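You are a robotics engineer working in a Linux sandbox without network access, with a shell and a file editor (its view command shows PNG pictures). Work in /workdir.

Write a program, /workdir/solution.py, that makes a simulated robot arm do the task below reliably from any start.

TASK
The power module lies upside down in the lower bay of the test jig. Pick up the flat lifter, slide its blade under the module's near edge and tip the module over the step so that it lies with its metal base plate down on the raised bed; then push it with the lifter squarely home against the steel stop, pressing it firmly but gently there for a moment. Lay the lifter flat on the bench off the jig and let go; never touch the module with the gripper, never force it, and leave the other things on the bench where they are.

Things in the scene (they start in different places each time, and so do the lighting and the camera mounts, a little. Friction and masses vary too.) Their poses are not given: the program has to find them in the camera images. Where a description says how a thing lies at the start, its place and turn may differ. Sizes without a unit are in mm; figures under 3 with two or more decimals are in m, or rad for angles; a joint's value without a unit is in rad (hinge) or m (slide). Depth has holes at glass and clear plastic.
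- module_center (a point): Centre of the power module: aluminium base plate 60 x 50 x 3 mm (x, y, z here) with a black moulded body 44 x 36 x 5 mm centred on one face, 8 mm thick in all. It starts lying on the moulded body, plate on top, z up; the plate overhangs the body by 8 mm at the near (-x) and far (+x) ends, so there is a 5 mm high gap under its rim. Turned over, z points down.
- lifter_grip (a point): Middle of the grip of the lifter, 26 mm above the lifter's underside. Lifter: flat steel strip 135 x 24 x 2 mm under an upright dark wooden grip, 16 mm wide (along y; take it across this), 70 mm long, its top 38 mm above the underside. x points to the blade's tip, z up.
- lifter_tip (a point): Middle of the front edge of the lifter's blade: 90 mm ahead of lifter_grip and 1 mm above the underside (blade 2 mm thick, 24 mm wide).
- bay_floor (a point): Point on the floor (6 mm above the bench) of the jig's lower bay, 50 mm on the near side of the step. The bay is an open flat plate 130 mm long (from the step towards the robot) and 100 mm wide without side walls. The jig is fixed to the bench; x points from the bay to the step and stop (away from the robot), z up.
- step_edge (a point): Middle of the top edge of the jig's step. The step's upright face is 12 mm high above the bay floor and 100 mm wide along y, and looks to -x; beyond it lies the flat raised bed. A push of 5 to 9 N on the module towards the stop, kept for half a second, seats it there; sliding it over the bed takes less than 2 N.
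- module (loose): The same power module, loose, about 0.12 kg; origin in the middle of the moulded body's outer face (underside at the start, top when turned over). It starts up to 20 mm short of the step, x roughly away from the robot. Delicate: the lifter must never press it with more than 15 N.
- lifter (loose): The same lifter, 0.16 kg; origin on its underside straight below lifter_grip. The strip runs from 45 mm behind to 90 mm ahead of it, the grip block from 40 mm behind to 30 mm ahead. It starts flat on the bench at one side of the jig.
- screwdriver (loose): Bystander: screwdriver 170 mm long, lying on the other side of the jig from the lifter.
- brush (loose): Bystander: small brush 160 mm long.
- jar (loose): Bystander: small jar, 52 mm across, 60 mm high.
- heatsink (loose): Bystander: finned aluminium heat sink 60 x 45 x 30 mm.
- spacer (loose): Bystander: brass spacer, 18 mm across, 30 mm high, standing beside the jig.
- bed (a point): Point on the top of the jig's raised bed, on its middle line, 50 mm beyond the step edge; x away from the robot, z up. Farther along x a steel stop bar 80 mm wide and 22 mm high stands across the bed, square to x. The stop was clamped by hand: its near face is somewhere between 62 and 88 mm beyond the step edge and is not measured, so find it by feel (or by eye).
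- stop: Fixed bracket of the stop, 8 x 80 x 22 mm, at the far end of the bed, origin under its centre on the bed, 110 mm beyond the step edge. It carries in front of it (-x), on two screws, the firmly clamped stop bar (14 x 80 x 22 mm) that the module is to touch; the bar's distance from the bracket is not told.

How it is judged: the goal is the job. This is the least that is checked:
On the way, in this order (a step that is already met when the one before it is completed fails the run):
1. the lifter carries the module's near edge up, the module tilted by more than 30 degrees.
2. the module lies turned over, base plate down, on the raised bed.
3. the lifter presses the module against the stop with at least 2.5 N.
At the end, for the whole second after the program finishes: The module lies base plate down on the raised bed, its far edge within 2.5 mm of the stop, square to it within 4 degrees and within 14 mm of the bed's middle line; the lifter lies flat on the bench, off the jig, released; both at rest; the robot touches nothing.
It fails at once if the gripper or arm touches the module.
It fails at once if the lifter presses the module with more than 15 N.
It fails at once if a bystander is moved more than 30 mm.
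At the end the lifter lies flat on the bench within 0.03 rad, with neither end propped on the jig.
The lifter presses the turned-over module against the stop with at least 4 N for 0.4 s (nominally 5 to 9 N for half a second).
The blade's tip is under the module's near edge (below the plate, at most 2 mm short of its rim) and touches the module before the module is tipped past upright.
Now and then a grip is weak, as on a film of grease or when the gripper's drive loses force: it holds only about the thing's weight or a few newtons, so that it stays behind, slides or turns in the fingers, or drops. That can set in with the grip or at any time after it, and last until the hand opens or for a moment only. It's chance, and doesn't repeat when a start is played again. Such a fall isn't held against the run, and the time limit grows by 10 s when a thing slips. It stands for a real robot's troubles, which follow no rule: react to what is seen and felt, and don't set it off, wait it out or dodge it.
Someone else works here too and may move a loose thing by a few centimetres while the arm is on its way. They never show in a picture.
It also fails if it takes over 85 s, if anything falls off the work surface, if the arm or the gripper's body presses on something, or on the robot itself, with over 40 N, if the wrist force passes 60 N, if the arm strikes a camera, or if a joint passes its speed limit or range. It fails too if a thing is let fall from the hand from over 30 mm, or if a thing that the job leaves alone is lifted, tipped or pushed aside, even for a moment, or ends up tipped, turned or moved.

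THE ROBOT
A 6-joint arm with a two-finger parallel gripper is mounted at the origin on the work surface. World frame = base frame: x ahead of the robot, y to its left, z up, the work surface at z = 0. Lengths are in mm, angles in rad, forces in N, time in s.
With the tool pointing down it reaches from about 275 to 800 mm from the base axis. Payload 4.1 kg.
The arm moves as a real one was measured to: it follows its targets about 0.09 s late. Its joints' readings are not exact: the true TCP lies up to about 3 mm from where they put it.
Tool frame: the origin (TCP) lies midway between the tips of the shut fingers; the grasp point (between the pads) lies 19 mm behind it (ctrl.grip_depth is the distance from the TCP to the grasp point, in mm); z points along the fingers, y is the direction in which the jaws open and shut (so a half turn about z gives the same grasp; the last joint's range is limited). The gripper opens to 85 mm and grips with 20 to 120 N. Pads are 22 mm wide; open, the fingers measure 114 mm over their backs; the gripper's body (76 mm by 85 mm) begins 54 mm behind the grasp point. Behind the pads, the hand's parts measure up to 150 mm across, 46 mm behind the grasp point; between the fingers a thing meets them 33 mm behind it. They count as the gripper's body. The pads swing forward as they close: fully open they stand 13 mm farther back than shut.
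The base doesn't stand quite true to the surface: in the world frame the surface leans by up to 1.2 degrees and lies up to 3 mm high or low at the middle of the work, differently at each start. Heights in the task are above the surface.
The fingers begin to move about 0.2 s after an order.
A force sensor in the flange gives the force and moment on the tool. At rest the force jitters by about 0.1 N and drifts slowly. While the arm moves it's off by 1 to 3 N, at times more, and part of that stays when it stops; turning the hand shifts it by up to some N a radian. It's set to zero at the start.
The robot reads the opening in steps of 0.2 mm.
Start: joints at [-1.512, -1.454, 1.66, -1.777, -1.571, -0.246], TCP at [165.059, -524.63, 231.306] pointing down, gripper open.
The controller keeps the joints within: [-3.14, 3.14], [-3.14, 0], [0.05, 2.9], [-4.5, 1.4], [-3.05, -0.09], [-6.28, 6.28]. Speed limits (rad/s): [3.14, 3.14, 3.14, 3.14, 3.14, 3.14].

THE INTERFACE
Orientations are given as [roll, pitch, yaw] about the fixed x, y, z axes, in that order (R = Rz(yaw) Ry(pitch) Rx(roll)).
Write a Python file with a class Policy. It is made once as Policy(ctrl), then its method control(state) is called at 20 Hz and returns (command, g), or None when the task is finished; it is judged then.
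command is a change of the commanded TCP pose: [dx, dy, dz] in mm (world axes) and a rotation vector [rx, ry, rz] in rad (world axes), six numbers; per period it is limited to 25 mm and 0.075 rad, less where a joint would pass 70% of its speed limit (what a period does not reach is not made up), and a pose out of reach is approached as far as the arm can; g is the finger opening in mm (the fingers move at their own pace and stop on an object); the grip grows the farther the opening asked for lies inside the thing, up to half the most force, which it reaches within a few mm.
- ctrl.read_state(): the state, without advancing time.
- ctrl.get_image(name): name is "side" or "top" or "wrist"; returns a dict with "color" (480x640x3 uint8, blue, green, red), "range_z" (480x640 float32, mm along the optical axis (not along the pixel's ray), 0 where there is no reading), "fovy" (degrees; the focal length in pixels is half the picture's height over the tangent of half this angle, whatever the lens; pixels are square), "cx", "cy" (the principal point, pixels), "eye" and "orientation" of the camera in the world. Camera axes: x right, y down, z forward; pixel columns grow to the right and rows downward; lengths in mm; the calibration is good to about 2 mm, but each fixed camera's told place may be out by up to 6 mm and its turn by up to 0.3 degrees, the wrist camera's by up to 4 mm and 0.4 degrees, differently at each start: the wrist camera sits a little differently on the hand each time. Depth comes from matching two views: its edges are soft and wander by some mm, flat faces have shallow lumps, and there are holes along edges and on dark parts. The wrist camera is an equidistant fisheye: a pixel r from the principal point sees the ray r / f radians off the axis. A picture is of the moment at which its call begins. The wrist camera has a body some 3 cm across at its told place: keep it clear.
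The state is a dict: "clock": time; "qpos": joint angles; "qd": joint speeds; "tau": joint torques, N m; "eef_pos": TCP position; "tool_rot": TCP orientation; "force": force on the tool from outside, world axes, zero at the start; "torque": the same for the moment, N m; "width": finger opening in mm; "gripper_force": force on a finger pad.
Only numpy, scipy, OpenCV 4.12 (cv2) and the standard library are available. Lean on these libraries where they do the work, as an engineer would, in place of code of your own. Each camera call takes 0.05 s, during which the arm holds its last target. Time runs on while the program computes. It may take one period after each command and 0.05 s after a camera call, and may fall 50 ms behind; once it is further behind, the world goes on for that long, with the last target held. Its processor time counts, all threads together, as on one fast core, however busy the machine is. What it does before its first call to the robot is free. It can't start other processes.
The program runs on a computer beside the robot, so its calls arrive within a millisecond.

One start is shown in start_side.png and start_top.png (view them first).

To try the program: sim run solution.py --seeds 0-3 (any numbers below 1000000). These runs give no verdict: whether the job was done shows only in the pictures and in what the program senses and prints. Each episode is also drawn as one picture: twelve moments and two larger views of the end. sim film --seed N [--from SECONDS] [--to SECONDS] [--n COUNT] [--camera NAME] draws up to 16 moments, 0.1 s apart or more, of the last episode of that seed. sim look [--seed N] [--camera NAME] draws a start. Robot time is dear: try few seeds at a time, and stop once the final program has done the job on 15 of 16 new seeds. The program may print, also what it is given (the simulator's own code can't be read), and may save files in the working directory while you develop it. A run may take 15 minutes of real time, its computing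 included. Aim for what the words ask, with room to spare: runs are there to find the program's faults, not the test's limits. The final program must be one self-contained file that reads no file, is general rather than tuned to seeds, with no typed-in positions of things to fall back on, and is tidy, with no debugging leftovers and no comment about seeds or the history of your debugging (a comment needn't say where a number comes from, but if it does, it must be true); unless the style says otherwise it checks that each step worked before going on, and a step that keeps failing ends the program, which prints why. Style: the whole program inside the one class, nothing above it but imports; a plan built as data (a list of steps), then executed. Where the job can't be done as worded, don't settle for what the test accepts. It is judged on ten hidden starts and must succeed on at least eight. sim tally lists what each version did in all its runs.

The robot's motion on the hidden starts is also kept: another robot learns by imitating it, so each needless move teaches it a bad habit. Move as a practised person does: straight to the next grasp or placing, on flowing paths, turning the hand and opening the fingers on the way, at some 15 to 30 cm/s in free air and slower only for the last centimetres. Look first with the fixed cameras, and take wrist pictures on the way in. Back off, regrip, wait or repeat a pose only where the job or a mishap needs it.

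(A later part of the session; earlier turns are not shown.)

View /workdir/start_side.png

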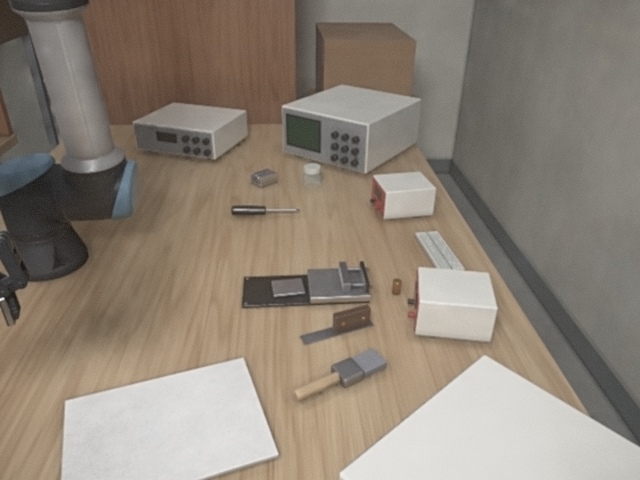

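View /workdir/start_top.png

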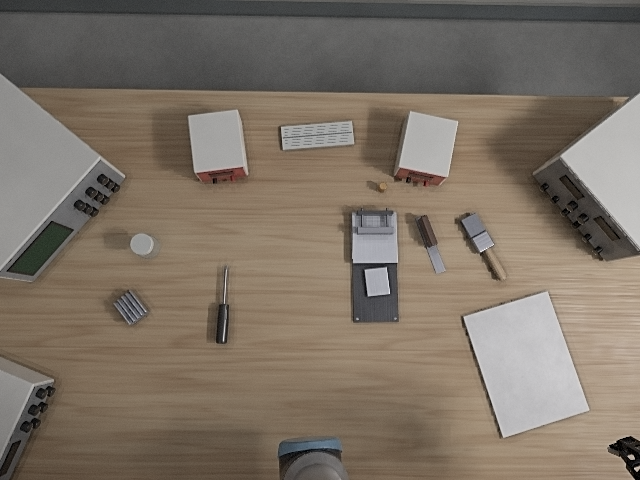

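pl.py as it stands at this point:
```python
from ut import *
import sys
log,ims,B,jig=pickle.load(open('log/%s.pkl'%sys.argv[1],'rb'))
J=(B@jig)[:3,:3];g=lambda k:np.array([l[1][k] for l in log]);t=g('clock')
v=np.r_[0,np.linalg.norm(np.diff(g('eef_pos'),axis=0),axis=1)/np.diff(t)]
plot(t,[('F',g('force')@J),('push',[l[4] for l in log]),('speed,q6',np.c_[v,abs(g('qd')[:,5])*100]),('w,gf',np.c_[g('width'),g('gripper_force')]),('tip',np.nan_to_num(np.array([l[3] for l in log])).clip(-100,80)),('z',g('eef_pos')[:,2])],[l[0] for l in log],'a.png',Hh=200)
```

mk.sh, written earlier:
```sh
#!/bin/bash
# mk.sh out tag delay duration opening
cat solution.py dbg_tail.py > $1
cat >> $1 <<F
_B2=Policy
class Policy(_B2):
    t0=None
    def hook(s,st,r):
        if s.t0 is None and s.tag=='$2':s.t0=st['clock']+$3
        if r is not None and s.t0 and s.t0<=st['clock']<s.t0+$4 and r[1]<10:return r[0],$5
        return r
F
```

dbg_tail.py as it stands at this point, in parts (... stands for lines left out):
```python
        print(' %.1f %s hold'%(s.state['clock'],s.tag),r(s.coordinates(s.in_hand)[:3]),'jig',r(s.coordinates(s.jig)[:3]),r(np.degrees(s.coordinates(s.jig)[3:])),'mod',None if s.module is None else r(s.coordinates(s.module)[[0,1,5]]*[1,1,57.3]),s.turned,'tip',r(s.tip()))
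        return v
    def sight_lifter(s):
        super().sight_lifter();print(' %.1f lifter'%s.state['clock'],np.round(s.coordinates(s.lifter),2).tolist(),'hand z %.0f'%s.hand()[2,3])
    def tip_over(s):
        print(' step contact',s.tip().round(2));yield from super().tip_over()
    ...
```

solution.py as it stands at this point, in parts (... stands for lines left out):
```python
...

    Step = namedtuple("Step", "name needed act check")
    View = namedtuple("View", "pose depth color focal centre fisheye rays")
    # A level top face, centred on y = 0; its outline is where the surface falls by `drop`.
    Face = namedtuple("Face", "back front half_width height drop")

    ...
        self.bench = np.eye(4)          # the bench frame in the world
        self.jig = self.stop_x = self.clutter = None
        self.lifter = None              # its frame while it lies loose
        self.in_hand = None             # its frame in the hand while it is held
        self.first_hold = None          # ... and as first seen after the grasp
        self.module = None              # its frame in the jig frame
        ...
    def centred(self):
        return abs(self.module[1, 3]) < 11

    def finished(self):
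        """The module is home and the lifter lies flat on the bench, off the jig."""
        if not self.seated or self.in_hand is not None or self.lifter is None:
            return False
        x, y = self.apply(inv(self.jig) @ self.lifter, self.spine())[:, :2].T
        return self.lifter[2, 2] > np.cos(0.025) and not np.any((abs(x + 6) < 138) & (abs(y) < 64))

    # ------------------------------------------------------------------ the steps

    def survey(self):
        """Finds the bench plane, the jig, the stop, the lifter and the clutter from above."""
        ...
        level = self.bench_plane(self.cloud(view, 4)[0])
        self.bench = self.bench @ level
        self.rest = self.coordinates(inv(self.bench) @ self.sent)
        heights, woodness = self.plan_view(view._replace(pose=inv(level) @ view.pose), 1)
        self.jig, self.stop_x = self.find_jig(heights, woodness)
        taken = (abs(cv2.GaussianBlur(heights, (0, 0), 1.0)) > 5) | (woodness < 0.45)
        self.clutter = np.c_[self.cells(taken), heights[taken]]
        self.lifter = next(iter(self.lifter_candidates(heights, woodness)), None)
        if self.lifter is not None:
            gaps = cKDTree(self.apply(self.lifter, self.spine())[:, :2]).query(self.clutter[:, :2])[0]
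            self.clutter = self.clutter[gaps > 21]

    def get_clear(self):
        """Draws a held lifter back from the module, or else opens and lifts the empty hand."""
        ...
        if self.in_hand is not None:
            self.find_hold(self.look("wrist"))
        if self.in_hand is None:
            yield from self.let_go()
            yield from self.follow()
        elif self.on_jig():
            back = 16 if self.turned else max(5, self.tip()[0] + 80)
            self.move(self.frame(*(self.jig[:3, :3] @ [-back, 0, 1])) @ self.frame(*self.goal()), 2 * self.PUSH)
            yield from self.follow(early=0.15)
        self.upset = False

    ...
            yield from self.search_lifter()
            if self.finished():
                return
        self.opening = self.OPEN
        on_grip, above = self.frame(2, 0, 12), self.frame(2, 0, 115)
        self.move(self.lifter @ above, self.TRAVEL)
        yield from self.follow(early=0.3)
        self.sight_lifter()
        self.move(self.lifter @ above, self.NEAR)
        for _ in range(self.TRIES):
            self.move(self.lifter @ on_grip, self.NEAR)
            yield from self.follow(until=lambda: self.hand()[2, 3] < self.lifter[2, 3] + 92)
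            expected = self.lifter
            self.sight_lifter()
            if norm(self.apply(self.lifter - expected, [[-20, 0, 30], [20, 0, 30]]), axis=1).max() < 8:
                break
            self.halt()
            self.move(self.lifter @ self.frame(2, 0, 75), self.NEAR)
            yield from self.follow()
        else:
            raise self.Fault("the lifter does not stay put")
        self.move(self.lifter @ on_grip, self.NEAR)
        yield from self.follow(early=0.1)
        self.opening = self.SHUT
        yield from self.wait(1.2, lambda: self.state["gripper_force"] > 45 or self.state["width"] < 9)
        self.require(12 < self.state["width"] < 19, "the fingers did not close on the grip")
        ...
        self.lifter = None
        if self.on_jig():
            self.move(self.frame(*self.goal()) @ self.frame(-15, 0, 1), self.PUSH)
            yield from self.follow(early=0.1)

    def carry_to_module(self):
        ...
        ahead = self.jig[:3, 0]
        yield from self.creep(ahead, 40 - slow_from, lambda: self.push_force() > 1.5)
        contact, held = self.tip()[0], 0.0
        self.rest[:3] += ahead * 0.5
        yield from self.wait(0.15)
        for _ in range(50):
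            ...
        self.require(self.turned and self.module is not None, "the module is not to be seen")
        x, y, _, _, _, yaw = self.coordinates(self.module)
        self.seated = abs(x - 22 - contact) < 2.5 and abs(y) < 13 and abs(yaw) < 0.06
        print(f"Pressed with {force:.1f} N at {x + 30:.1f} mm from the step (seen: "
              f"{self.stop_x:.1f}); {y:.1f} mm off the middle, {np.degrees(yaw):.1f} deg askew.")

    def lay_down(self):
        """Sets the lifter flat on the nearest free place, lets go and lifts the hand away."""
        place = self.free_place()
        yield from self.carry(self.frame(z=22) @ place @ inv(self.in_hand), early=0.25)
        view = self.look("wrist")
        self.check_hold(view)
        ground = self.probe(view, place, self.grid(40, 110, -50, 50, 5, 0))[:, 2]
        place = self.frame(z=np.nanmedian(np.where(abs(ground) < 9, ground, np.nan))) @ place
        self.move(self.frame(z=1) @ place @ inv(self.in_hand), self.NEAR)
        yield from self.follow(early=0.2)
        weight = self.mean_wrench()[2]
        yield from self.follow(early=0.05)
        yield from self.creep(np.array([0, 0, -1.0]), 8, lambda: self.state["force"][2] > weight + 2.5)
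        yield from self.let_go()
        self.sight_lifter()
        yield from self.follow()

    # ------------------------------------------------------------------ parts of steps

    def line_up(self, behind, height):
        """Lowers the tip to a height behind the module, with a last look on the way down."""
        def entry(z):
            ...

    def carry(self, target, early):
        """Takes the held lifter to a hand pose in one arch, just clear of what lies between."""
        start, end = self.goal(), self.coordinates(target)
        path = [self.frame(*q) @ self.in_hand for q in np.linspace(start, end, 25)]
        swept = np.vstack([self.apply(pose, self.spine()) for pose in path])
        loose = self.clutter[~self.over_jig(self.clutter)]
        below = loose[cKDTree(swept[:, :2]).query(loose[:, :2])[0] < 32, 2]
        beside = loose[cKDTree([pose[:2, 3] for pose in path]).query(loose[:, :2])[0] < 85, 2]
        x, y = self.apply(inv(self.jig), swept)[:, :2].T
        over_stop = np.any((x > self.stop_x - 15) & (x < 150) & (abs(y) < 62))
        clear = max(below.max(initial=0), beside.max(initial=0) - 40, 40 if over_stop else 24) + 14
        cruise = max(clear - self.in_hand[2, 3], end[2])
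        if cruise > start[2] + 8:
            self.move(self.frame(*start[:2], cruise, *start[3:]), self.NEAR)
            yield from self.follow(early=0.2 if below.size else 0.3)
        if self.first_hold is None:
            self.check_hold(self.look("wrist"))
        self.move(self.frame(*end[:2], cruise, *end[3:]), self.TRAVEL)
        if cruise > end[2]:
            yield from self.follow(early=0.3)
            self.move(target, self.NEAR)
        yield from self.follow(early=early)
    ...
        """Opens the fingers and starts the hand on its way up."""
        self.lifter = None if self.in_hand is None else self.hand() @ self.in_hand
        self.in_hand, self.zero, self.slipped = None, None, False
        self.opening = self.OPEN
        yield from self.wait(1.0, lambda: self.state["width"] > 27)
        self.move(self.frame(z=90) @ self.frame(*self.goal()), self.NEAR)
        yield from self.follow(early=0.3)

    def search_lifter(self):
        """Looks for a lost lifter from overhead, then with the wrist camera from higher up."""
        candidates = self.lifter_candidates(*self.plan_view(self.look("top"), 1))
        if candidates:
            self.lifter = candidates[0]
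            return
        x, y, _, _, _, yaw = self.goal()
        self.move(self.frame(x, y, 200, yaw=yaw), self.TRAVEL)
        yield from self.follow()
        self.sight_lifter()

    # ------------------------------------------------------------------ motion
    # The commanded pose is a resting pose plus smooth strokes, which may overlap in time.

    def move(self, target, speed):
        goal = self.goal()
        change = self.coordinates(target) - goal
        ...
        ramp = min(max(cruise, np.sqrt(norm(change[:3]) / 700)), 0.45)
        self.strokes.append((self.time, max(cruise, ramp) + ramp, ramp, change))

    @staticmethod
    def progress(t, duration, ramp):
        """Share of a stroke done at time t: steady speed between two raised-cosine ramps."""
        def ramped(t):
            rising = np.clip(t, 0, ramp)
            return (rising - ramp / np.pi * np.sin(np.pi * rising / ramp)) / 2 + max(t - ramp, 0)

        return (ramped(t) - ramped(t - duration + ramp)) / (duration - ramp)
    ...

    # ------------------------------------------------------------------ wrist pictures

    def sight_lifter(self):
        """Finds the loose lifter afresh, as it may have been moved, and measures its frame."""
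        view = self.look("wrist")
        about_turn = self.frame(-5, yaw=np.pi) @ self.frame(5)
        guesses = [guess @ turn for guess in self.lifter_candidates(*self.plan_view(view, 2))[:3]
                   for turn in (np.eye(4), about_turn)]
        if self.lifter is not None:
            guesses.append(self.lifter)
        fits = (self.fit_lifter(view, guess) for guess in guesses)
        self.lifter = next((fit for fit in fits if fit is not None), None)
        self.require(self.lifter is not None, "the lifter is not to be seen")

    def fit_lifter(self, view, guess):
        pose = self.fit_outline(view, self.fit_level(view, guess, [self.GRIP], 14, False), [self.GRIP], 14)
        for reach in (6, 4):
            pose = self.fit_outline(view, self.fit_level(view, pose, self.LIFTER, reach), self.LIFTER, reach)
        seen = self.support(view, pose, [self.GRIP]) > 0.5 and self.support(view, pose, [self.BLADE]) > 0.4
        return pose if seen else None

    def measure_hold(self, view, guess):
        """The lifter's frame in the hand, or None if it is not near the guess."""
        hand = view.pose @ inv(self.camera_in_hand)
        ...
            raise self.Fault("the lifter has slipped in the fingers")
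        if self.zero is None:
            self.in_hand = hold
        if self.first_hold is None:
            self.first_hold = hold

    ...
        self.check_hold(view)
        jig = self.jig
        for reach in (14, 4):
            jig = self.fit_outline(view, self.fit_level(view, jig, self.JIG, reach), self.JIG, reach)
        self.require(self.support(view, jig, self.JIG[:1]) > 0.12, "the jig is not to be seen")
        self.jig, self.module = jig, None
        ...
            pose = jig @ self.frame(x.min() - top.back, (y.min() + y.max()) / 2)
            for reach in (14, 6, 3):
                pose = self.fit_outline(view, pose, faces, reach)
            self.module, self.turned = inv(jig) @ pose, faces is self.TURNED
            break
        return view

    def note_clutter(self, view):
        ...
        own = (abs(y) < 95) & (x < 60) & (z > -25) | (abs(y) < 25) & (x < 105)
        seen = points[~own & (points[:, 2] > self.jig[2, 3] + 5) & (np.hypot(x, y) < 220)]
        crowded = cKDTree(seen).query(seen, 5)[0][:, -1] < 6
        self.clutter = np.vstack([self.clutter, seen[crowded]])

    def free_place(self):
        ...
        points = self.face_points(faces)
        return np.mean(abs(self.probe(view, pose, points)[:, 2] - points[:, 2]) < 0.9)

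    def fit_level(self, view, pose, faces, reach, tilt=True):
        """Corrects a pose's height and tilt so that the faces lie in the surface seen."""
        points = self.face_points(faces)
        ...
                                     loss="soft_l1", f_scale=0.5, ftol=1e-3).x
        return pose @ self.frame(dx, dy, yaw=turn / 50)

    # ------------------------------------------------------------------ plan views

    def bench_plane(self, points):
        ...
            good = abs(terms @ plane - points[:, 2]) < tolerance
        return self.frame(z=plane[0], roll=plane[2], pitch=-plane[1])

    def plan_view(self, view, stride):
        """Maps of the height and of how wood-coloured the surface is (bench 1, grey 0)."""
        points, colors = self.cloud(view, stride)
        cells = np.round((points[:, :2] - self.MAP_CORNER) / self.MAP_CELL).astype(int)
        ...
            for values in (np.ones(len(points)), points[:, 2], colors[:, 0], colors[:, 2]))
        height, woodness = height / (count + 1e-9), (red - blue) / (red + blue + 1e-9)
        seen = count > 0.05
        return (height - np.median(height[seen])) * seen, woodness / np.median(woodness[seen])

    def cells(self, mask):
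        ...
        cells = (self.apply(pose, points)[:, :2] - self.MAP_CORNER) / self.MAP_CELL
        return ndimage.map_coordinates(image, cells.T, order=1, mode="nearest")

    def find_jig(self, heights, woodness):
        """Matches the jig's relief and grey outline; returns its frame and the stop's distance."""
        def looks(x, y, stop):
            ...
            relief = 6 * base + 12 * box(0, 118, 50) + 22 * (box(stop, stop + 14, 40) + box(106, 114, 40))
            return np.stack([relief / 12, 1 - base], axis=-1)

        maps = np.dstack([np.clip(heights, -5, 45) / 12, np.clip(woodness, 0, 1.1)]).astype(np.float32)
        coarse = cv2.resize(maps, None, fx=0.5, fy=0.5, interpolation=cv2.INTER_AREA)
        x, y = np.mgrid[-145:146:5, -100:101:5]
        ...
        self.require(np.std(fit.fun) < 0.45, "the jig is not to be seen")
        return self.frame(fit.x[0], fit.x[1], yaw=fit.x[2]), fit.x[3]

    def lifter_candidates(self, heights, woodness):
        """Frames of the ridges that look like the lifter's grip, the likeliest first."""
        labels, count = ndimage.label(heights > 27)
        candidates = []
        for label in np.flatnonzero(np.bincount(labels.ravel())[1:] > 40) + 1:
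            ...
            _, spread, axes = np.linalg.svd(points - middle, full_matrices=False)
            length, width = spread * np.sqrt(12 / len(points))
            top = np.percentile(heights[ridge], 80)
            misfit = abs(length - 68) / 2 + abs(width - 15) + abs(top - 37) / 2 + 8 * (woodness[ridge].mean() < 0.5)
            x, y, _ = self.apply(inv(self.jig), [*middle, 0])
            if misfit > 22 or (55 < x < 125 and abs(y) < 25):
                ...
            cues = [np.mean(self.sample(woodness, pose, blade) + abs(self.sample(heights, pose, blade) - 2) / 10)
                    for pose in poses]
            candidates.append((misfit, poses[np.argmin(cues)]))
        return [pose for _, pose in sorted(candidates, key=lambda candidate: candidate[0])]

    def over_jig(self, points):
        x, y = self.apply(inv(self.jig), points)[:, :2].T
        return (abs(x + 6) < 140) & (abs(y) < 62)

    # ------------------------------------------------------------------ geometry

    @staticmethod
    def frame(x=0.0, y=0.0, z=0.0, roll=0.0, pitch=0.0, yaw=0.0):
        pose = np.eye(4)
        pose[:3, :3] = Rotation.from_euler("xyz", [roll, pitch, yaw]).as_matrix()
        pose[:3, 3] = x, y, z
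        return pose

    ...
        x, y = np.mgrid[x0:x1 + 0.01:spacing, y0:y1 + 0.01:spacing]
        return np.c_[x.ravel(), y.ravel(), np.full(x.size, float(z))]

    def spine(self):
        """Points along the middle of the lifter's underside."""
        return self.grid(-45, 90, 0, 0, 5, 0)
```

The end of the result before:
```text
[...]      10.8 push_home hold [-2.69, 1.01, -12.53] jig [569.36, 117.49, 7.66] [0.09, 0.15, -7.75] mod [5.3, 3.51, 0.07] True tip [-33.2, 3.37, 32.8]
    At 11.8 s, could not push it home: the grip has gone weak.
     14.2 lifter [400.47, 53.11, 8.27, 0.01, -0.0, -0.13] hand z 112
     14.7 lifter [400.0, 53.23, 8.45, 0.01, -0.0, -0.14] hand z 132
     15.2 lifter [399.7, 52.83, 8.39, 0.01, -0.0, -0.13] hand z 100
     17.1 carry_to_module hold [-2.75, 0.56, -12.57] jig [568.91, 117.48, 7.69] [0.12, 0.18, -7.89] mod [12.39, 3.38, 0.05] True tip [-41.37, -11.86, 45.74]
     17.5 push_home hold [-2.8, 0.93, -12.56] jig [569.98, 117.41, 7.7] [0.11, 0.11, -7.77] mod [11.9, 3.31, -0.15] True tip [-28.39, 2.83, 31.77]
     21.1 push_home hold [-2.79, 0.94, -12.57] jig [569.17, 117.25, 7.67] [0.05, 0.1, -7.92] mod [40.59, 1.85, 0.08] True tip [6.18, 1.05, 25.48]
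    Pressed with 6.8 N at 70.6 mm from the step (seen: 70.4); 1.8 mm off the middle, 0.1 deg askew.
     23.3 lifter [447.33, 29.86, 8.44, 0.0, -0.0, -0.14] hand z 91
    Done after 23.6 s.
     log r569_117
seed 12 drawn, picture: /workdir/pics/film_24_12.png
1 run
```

View /workdir/pics/film_22_10.png

```bash
cd /workdir; python3 pl.py r569_117
```

View /workdir/a.png

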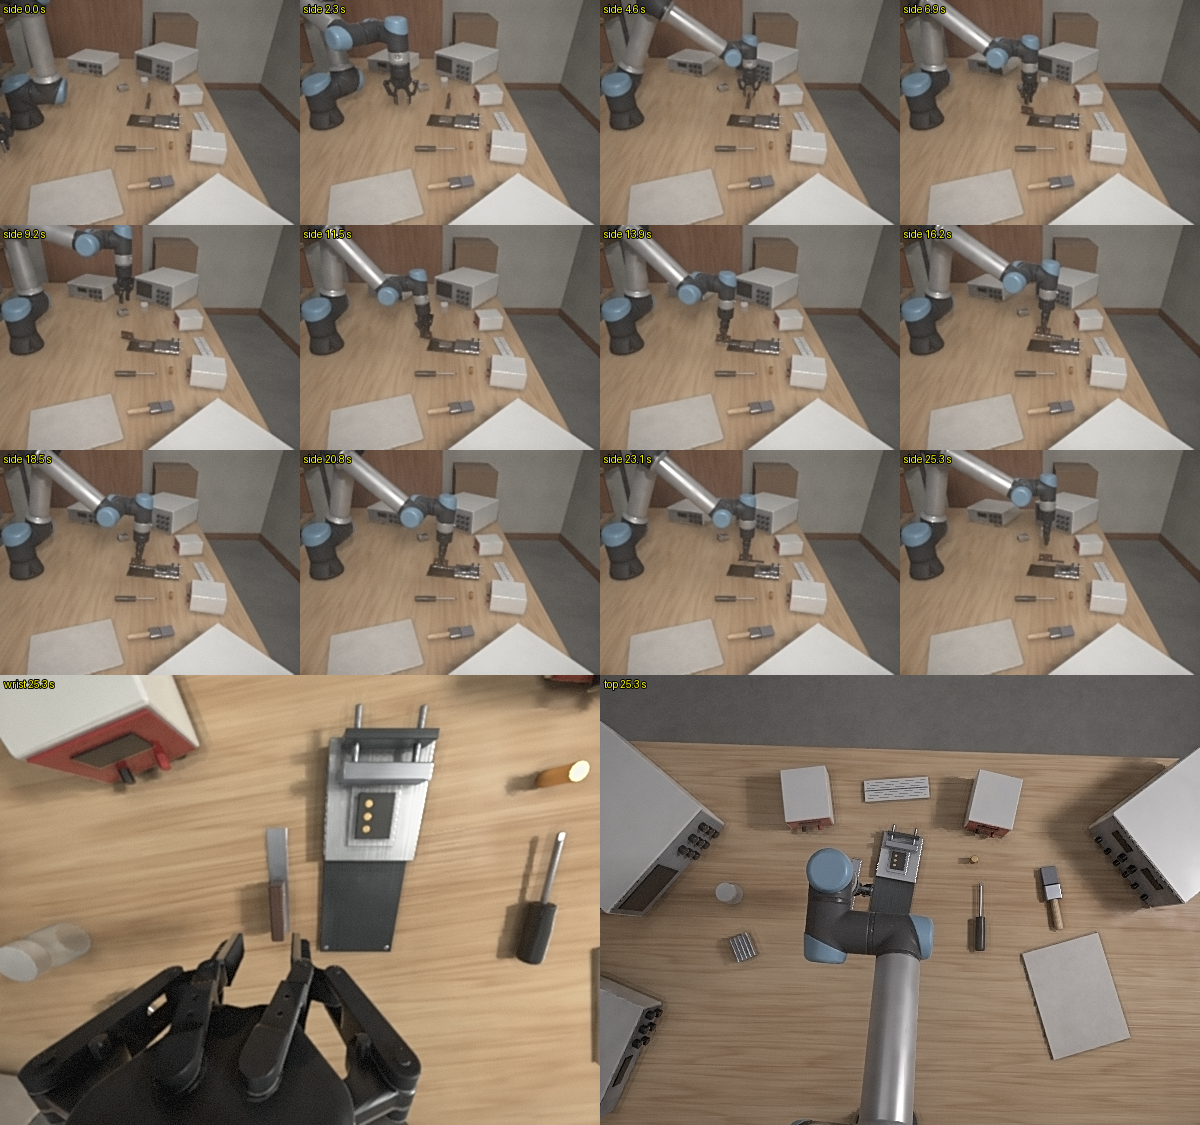

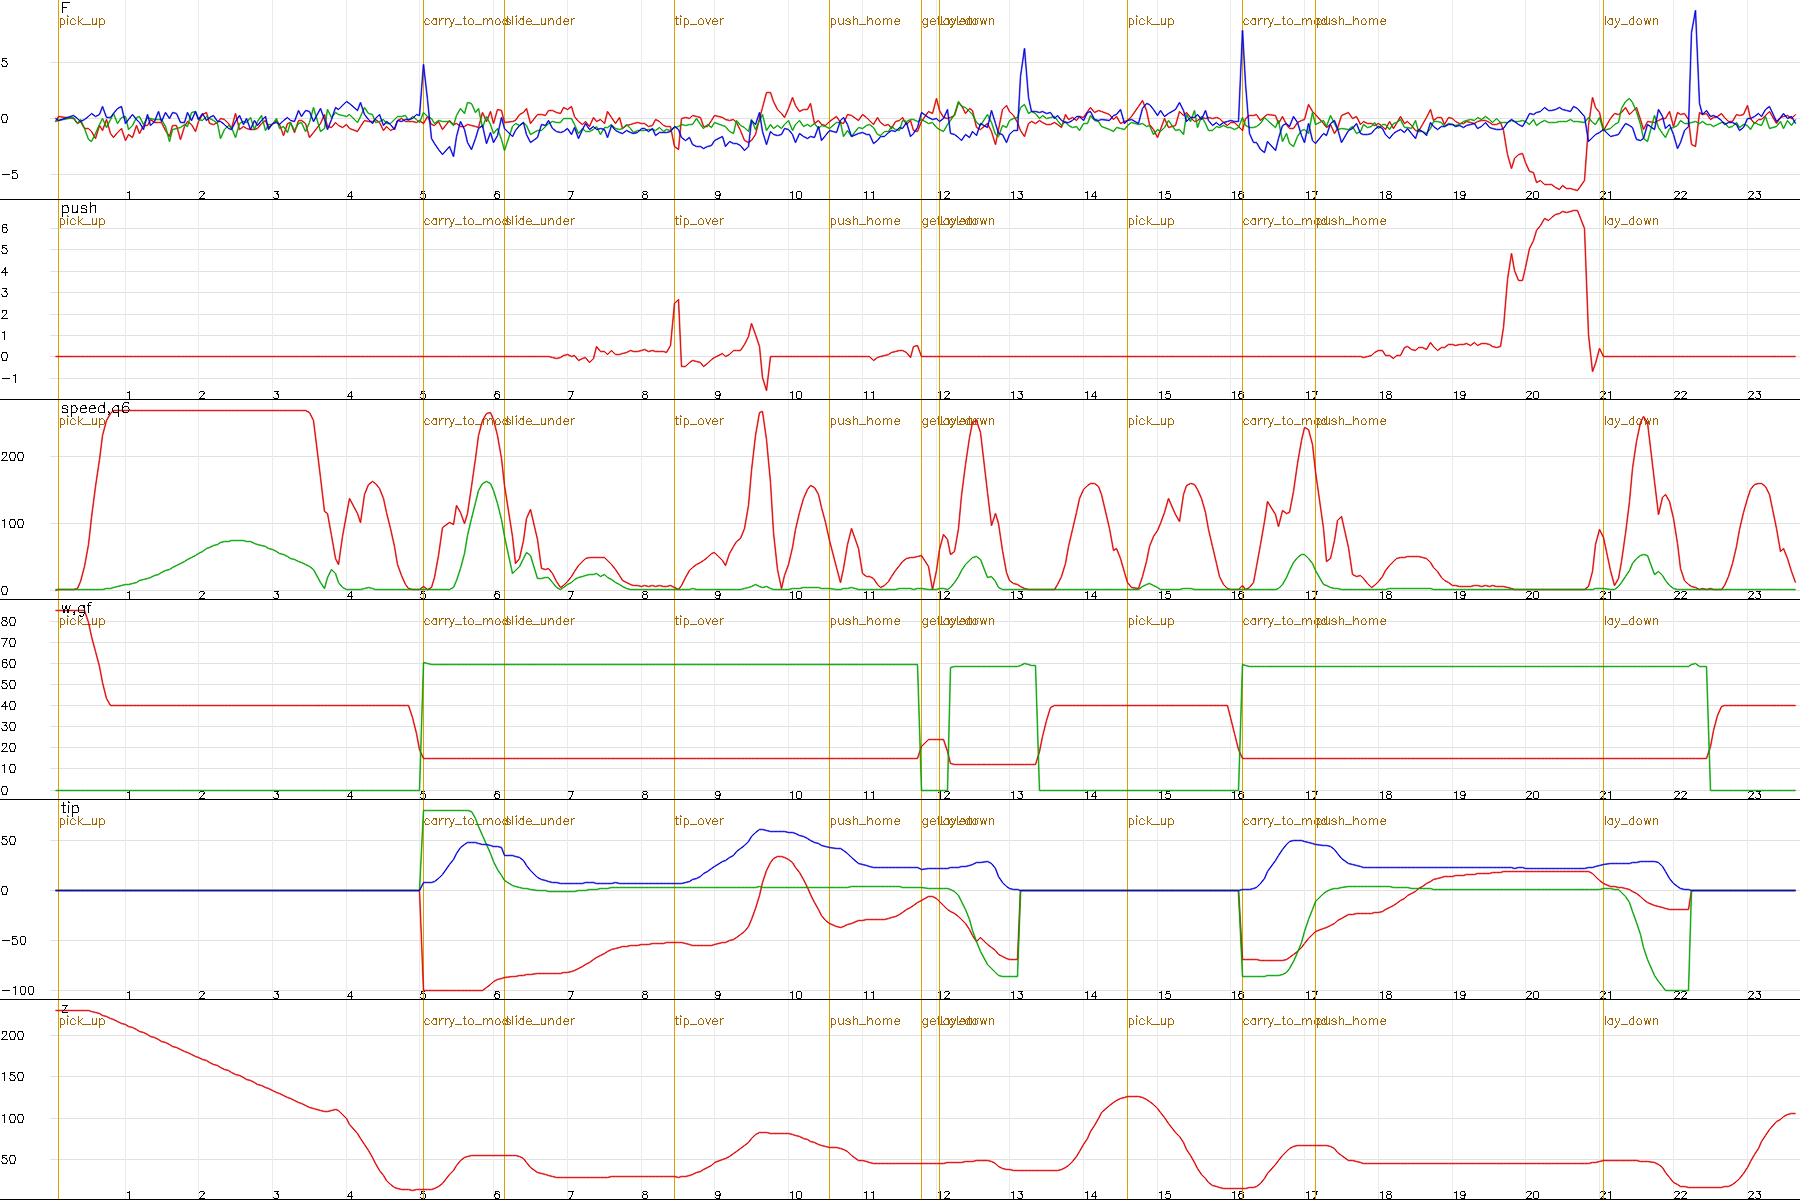

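```bash
cd /workdir; python3 - <<'E'
s=open('solution.py').read()
def cut(a,b,new):
    global s
    i=s.index(a);j=s.index(b,i);s=s[:i]+new+s[j:]
def rep(a,b):
    global s
    assert s.count(a)==1,(a,s.count(a));s=s.replace(a,b)
cut('    def finished(self):','    # -----','''    def finished(self):
        """The module is home and the lifter lies flat on the bench, off the jig."""
        if not self.seated or self.lifter is None:
            return False
        roll, pitch = self.coordinates(self.lifter)[3:5]
        off_jig = not self.over_jig(self.apply(self.lifter, self.spine())).any()
        return off_jig and abs(pitch) < 0.025 and abs(roll) < 0.08

''')
rep('return (abs(x + 6) < 140) & (abs(y) < 62)','return (abs(x + 6) < 138) & (abs(y) < 64)')
rep('''        heights, woodness = self.plan_view(view._replace(pose=inv(level) @ view.pose), 1)
        self.jig, self.stop_x = self.find_jig(heights, woodness)
        taken = (abs(cv2.GaussianBlur(heights, (0, 0), 1.0)) > 5) | (woodness < 0.45)
        self.clutter = np.c_[self.cells(taken), heights[taken]]
        self.lifter = next(iter(self.lifter_candidates(heights, woodness)), None)
        if self.lifter is not None:
            gaps = cKDTree(self.apply(self.lifter, self.spine())[:, :2]).query(self.clutter[:, :2])[0]
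            self.clutter = self.clutter[gaps > 21]
''','''        chart = self.chart(view._replace(pose=inv(level) @ view.pose), 1)
        self.jig, self.stop_x = self.find_jig(chart)
        taken = (abs(cv2.GaussianBlur(chart.heights, (0, 0), 1.0)) > 5) | (chart.woodness < 0.45)
        self.clutter = np.c_[self.cells(taken), chart.heights[taken]]
        self.lifter = next(iter(self.lifter_candidates(chart)), None)
        if self.lifter is not None:
            self.clutter = self.clutter[self.gaps(self.clutter, self.apply(self.lifter, self.spine())) > 21]
''')
cut('''        self.opening = self.OPEN
        on_grip, above''','        yield from self.follow(early=0.1)\n        self.opening = self.SHUT','''        self.opening = self.OPEN
        if norm(self.goal()[:2] - self.lifter[:2, 3]) > 20 or self.goal()[2] > self.lifter[2, 3] + 150:
            self.move(self.frame(z=120) @ self.grasp(), self.TRAVEL)
            yield from self.follow(early=0.45)
            self.move(self.grasp(), self.NEAR)
            yield from self.wait(0.2)
            self.sight_lifter()
        for _ in range(self.TRIES):
            self.move(self.grasp(), self.NEAR)
            yield from self.follow(until=lambda: self.hand()[2, 3] < self.lifter[2, 3] + 92)
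            expected = self.lifter
            self.require(self.sight_lifter(), "the lifter is not to be seen")
            if norm(self.apply(self.lifter - expected, [[-20, 0, 30], [20, 0, 30]]), axis=1).max() < 9:
                break
            self.halt()
            self.move(self.frame(z=65) @ self.grasp(), self.NEAR)
            yield from self.follow(early=0.1)
        else:
            raise self.Fault("the lifter does not stay put")
        self.move(self.grasp(), self.NEAR)
''')
rep('''    def line_up(self''','''    def grasp(self):
        """The hand pose for taking the lifter at its balance point."""
        return self.lifter @ self.frame(2, 0, self.grasp_height)

    def line_up(self''')
rep("        self.in_hand = None             #","        self.grasp_height = 12.0        # of the fingertips above its underside\n        self.in_hand = None             #")
rep("self.rest[:3] += ahead * 0.5","self.rest[:3] += ahead * 0.8")
cut('        print(f"Pressed','    def lay_down','''        print(f"Pressed with {force:.1f} N at {x + 30:.1f} mm beyond the step; the module lies "
              f"{y:.1f} mm off the middle line, {np.degrees(yaw):.1f} degrees askew.")

''')
cut('        ground = self.probe(view, place','        yield from self.follow(early=0.2)\n        weight','''        ground = self.probe(view, place, self.grid(40, 110, -50, 50, 5, 0))[:, 2]
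        ground = ground[abs(ground) < 5]
        height = 1.5 + (np.median(ground) if ground.size else 2)
        self.move(self.frame(z=height) @ place @ inv(self.in_hand), self.NEAR)
''')
rep('''        yield from self.let_go()
        self.sight_lifter()
        yield from self.follow()

    # ---''','''        yield from self.let_go()
        if not self.sight_lifter():
            self.lifter = None
        yield from self.follow()

    # ---''')
cut('        start, end = self.goal(), self.coordinates(target)','        if self.first_hold is None:\n            self.check_hold','''        start, end = self.goal(), self.coordinates(target)
        path = np.linspace(start, end, 25)
        swept = np.array([self.apply(self.frame(*q) @ self.in_hand, self.spine()) for q in path])
        lowest, swept = swept[-1, :, 2].min() - self.jig[2, 3], swept.reshape(-1, 3)
        loose = self.clutter[~self.over_jig(self.clutter)]
        under_lifter = loose[self.gaps(loose, swept) < 30, 2].max(initial=0)
        under_hand = loose[self.gaps(loose, path) < 85, 2].max(initial=0) - 40
        x = self.apply(inv(self.jig), swept[self.over_jig(swept)])[:, 0]
        jig_top = np.where(x > self.stop_x - 15, self.BED + 22, self.BED + 8).max(initial=0)
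        cruise = end[2] + max(0, max(under_lifter, under_hand, jig_top) + 13 - lowest)
        if cruise > start[2] + 4 or abs(end[4] - start[4]) > 0.15:
            self.move(self.frame(*start[:2], max(cruise, start[2]), *end[3:5], start[5]), self.NEAR)
            yield from self.follow(early=0.2 if under_lifter > 8 else 0.3)
''')
rep("        if cruise > end[2]:\n","        if cruise > end[2] + 1:\n")
cut('        self.move(self.frame(z=90)','    # ------------------------------------------------------------------ motion','''        self.move(self.frame(z=np.clip(135 - self.goal()[2], 0, 90)) @ self.frame(*self.goal()), self.NEAR)
        yield from self.follow(early=0.3)

    def search_lifter(self):
        """Looks for a lost lifter under the hand, then from higher up, then from overhead."""
        if self.sight_lifter():
            return
        x, y, _, _, _, yaw = self.goal()
        self.move(self.frame(x, y, 220, yaw=yaw), self.TRAVEL)
        yield from self.follow()
        if not self.sight_lifter():
            self.lifter = next(iter(self.lifter_candidates(self.chart(self.look("top"), 1))), None)
        self.require(self.lifter is not None, "no upright lifter is to be seen")

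''')
cut('    def sight_lifter(self):','    def fit_lifter','''    def sight_lifter(self):
        """Finds the loose lifter afresh, as it may have been moved; tells whether it was seen."""
        view = self.look("wrist")
        chart = self.chart(view, 2)
        self.jig[2, 3] = chart.ground           # work goes by the wrist camera's heights
        about_turn = self.frame(-5, yaw=np.pi) @ self.frame(5)
        guesses = [guess @ turn for guess in self.lifter_candidates(chart)[:3]
                   for turn in (np.eye(4), about_turn)]
        for guess in guesses + ([] if self.lifter is None else [self.lifter]):
            pose = self.fit_lifter(view, guess)
            if pose is not None:
                fingers = np.vstack([self.grid(-13, 17, -37, -19, 3, 0), self.grid(-13, 17, 19, 37, 3, 0)])
                beside = self.sample(chart.heights, pose, fingers).max() + chart.ground - pose[2, 3]
                self.lifter, self.grasp_height = pose, np.clip(beside + 8, 12, 25)
                return True
        return False

''')
cut('        pose = self.fit_outline(view, self.fit_level(view, guess, [self.GRIP]','    def measure_hold','''        pose = self.fit_level(view, guess, [self.GRIP], 14, tilt=False)
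        pose = self.fit_outline(view, pose, [self.GRIP], 14)
        for reach in (6, 4):
            pose = self.fit(view, pose, self.LIFTER, reach)
        seen = self.support(view, pose, [self.GRIP]) > 0.5 and self.support(view, pose, [self.BLADE]) > 0.4
        return pose if seen else None

''')
rep("jig = self.fit_outline(view, self.fit_level(view, jig, self.JIG, reach), self.JIG, reach)","jig = self.fit(view, jig, self.JIG, reach)")
rep('''    def fit_level(self''','''    def fit(self, view, pose, faces, reach):
        return self.fit_outline(view, self.fit_level(view, pose, faces, reach), faces, reach)

    def fit_level(self''')
rep('''            self.module, self.turned = inv(jig) @ pose, faces is self.TURNED
            break
''','''            rise = self.probe(view, pose, self.face_points([top]))[:, 2] - top.height
            if np.sum(rise < -1.5) < 0.25 * np.sum(abs(rise) < 1.5):
                self.module, self.turned = inv(jig) @ pose, faces is self.TURNED
                break
''')
rep('''        self.clutter = np.vstack([self.clutter, seen[crowded]])''','''        self.clutter = np.vstack([self.clutter, seen[crowded] - [0, 0, self.jig[2, 3]]])''')
rep('''    def plan_view(self, view, stride):
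        """Maps of the height and of how wood-coloured the surface is (bench 1, grey 0)."""''','''    def chart(self, view, stride):
        """Redraws a picture as seen from straight above."""''')
rep('''        return (height - np.median(height[seen])) * seen, woodness / np.median(woodness[seen])''','''        ground = np.percentile(height[seen], 40)
        return self.Chart((height - ground) * seen, woodness / np.median(woodness[seen]), ground)''')
rep('''    # A level top face''','''    # Maps of the height above the ground and of how wood-coloured things are (bench 1, grey 0).
    Chart = namedtuple("Chart", "heights woodness ground")
    # A level top face''')
rep("def find_jig(self, heights, woodness):","def find_jig(self, chart):")
rep("        maps = np.dstack([np.clip(heights, -5, 45) / 12, np.clip(woodness, 0, 1.1)]).astype(np.float32)","        maps = np.float32(np.dstack([chart.heights.clip(-5, 45) / 12, chart.woodness.clip(0, 1.1)]))")
rep("def lifter_candidates(self, heights, woodness):","def lifter_candidates(self, chart):")
rep("        labels, count = ndimage.label(heights > 27)","        heights, woodness, ground = chart\n        labels = ndimage.label(heights > 27)[0]")
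cut("            misfit = abs(length - 68)","        return [pose for _, pose in sorted",'''            grey = woodness[ridge].mean() < 0.5
            misfit = abs(length - 68) / 2 + abs(width - 15) + abs(top - 37) / 2 + 8 * grey
            x, y, _ = self.apply(inv(self.jig), [*middle, 0])
            is_stop = 55 < x < 125 and abs(y) < 25
            if misfit > 22 or is_stop:
                continue
            yaw = np.arctan2(axes[0, 1], axes[0, 0])
            poses = [self.frame(*middle, ground + top - 37, yaw=yaw + turn) @ self.frame(5)
                     for turn in (0, np.pi)]
            blade = self.grid(45, 85, -6, 6, 4, 0)
            unlike_blade = woodness + abs(heights - 2) / 10
            candidates.append((misfit, min(poses, key=lambda p: self.sample(unlike_blade, p, blade).mean())))
''')
rep('''    def spine(self):''','''    @staticmethod
    def gaps(points, others):
        """The level distance from each point to the nearest of the others."""
        return cKDTree(others[:, :2]).query(points[:, :2], distance_upper_bound=100)[0]

    def spine(self):''')
rep("# ------------------------------------------------------------------ plan views","# ------------------------------------------------------------------ charts of the bench")
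open('solution.py','w').write(s)
d=open('dbg_tail.py').read()
d=d.replace("super().sight_lifter();print(' %.1f lifter'%s.state['clock'],np.round(s.coordinates(s.lifter),2).tolist(),'hand z %.0f'%s.hand()[2,3])","r=super().sight_lifter();print(' %.1f lifter'%s.state['clock'],r and np.round(s.coordinates(s.lifter),2).tolist(),'hand z %.0f'%s.hand()[2,3],round(s.grasp_height,1));return r")
open('dbg_tail.py','w').write(d)
E
cat solution.py dbg_tail.py > i1.py; cat >> i1.py <<'E'
_B2=Policy
class Policy(_B2):
    def centred(s):return abs(s.module[1,3])<5
E
./mk.sh i2.py lay_down 0.25 0.4 24; ./mk.sh i3.py carry_to_module 0.0 0.5 24;  cat solution.py dbg_tail.py > dbg.py
(sim run i1.py --seeds 7; sim run i2.py --seeds 13; sim run i3.py --seeds 14; sim run dbg.py --seeds 2) | grep -v -e 'slide_under hold'
```

```text
seed 7: ran (21.04 s, 0.09 s of it while the program computed)
  peaks (forces smoothed over 0.04 s; joint_speed as a share of its limit): {'wrist_N': 8.06, 'joint_speed': 0.3}
  printed:
     2.2 lifter [599.78, -324.79, 0.64, -0.0, 0.01, -1.67] hand z 137 19.1
     2.7 lifter [600.37, -325.24, 0.73, 0.0, 0.01, -1.67] hand z 92 17.9
     5.9 carry_to_module hold [-2.13, 2.53, -17.58] jig [530.47, -29.76, 0.47] [0.03, 0.34, -6.33] mod [-36.76, -7.77, 5.14] False tip [-81.41, -11.26, 42.71]
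     9.0 centre_module hold [-1.95, 2.74, -17.62] jig [529.92, -29.83, 0.63] [0.07, 0.26, -6.31] mod [-34.04, 2.48, -11.42] False tip [-73.02, -11.23, 42.0]
     step contact [-53.03   2.94   6.96]
     13.4 tip_over hold [-2.1, 2.5, -17.57] jig [530.03, -30.31, 0.83] [0.1, 0.22, -6.31] mod [8.49, 3.0, -0.2] True tip [-32.68, 3.68, 42.69]
     13.7 push_home hold [-2.01, 2.39, -17.61] jig [530.5, -30.25, 0.7] [0.05, 0.33, -6.19] mod [8.11, 3.15, -0.25] True tip [-31.63, 3.16, 33.26]
     17.1 push_home hold [-1.91, 2.26, -17.63] jig [530.3, -30.73, 0.93] [0.1, 0.26, -6.2] mod [39.54, 1.56, -0.21] True tip [4.87, 0.83, 25.18]
    Pressed with 6.8 N at 69.5 mm beyond the step; the module lies 1.6 mm off the middle line, -0.2 degrees askew.
     19.4 lifter [486.45, 78.77, 1.3, 0.0, 0.01, -0.1] hand z 89 19.9
    Done after 19.7 s.
     log r530_-30
seed 7 drawn, picture: /workdir/pics/film_25_7.png
1 run
seed 13: ran (22.57 s, 0.23 s of it while the program computed)
  peaks (forces smoothed over 0.04 s; joint_speed as a share of its limit): {'wrist_N': 6.9, 'joint_speed': 0.47}; upsets: ['lifter was moved 32 mm at 3.1 s']
  printed:
     3.9 lifter [531.43, 251.18, 3.57, -0.0, -0.01, -3.09] hand z 133 24.6
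     4.4 lifter [530.89, 250.68, 3.28, 0.0, -0.01, -3.09] hand z 91 15.9
     8.3 carry_to_module hold [-2.88, -1.1, -16.29] jig [590.54, 47.74, 3.59] [-0.16, 0.07, -5.76] mod [-36.49, 1.98, 6.95] False tip [-79.65, 1.34, 41.85]
     step contact [-52.26   2.11   6.89]
     12.6 tip_over hold [-3.14, -1.24, -16.23] jig [590.09, 47.64, 3.65] [-0.2, -0.07, -5.71] mod [7.69, 1.91, -0.25] True tip [-33.63, 2.17, 42.85]
     12.9 push_home hold [-2.9, -1.24, -16.31] jig [589.97, 47.5, 3.66] [-0.14, -0.11, -5.82] mod [7.78, 2.25, 0.15] True tip [-31.87, 2.24, 33.42]
     16.1 push_home hold [-3.03, -1.25, -16.29] jig [590.08, 47.38, 3.45] [-0.1, -0.08, -5.58] mod [33.53, 1.54, -0.58] True tip [-0.99, 0.15, 25.64]
    Pressed with 6.6 N at 63.5 mm beyond the step; the module lies 1.5 mm off the middle line, -0.6 degrees askew.
    At 16.6 s, could not lay the lifter down: the grip has gone weak.
    At 17.1 s, could not put the slipping lifter down: the lifter has left the fingers.
     18.4 lifter False hand z 135 15.9
     19.2 lifter False hand z 219 15.9
    At 19.2 s, could not pick up the lifter: the result is not as it should be.
     19.5 lifter False hand z 220 15.9
     19.8 lifter False hand z 220 15.9
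    At 19.8 s, could not pick up the lifter: no upright lifter is to be seen.
     20.2 lifter False hand z 220 15.9
     20.5 lifter False hand z 220 15.9
    At 20.5 s, could not pick up the lifter: no upright lifter is to be seen.
     20.8 lifter False hand z 220 15.9
     21.1 lifter False hand z 220 15.9
    At 21.1 s, could not pick up the lifter: no upright lifter is to be seen.
    Stopped: 'pick up the lifter' failed 4 times.
     log r590_47
seed 13 drawn, picture: /workdir/pics/film_26_13.png
1 run
seed 14: ran (23.93 s, 0.13 s of it while the program computed)
  peaks (forces smoothed over 0.04 s; joint_speed as a share of its limit): {'wrist_N': 6.81, 'joint_speed': 0.29}
  printed:
     3.8 lifter [430.71, 327.48, -1.79, -0.01, -0.01, 1.97] hand z 132 12.0
     4.3 lifter [430.78, 327.33, -2.18, 0.0, -0.01, 1.95] hand z 83 20.4
    At 5.5 s, could not carry it to the module: the grip has gone weak.
    At 6.0 s, could not put the slipping lifter down: the lifter has left the fingers.
     7.5 lifter [430.88, 326.96, -1.7, -0.0, -0.0, 1.97] hand z 125 25.0
     8.1 lifter [430.98, 326.64, -2.13, 0.0, -0.01, 1.96] hand z 85 21.5
     11.1 carry_to_module hold [-2.42, -0.15, -21.99] jig [570.43, 76.93, -1.6] [0.27, -0.27, 9.5] mod [-41.53, 3.9, -1.55] False tip [-83.36, 16.33, 41.65]
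     step contact [-52.3    4.55   6.83]
     15.4 tip_over hold [-2.47, -0.33, -22.01] jig [570.49, 76.48, -1.68] [0.21, -0.22, 9.56] mod [4.61, 4.24, 0.27] True tip [-33.53, 4.5, 42.81]
     15.7 push_home hold [-2.65, -0.13, -21.98] jig [570.54, 76.39, -1.71] [0.27, -0.28, 9.42] mod [4.61, 4.34, 0.29] True tip [-33.74, 4.5, 32.65]
     19.8 push_home hold [-2.59, 0.1, -22.0] jig [570.47, 76.22, -1.87] [0.18, -0.27, 9.51] mod [48.04, 1.59, -0.27] True tip [13.58, 0.97, 25.56]
    Pressed with 6.8 N at 78.0 mm beyond the step; the module lies 1.6 mm off the middle line, -0.3 degrees askew.
     22.3 lifter [535.54, -35.04, -2.24, 0.01, -0.01, 0.16] hand z 90 19.4
    Done after 22.6 s.
     log r570_76
seed 14 drawn, picture: /workdir/pics/film_27_14.png
1 run
seed 2: ran (19.85 s, 0.05 s of it while the program computed)
  peaks (forces smoothed over 0.04 s; joint_speed as a share of its limit): {'wrist_N': 7.22, 'joint_speed': 0.38}; upsets: ['lifter was moved 19 mm at 2.8 s']
  printed:
     3.2 lifter [470.02, 145.65, -2.64, -0.02, -0.0, 2.33] hand z 133 12.0
     3.6 lifter [470.0, 145.72, -2.85, -0.0, -0.0, 2.33] hand z 82 16.3
     7.2 carry_to_module hold [-2.73, 0.09, -16.3] jig [625.61, 28.43, -2.66] [-0.3, 0.08, -9.91] mod [-38.88, -5.12, -4.56] False tip [-75.86, 6.55, 41.9]
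     step contact [-52.25  -4.98   6.88]
     11.5 tip_over hold [-2.94, 0.32, -16.32] jig [624.88, 28.3, -2.73] [-0.09, 0.04, -10.0] mod [6.37, -4.75, 0.15] True tip [-33.34, -4.3, 42.85]
     11.8 push_home hold [-2.97, 0.24, -16.36] jig [624.99, 28.27, -2.71] [-0.19, 0.05, -9.99] mod [6.18, -4.94, -0.48] True tip [-32.8, -4.7, 33.0]
     15.8 push_home hold [-3.03, 0.14, -16.35] jig [625.27, 28.11, -2.71] [-0.2, 0.06, -10.06] mod [47.24, -4.35, 0.93] True tip [12.23, -1.37, 25.44]
    Pressed with 6.9 N at 77.2 mm beyond the step; the module lies -4.4 mm off the middle line, 0.9 degrees askew.
     18.2 lifter [519.26, -60.28, -2.8, -0.0, 0.0, -0.17] hand z 84 18.5
    Done after 18.6 s.
     log r625_28
seed 2 drawn, picture: /workdir/pics/film_28_2.png
1 run
```

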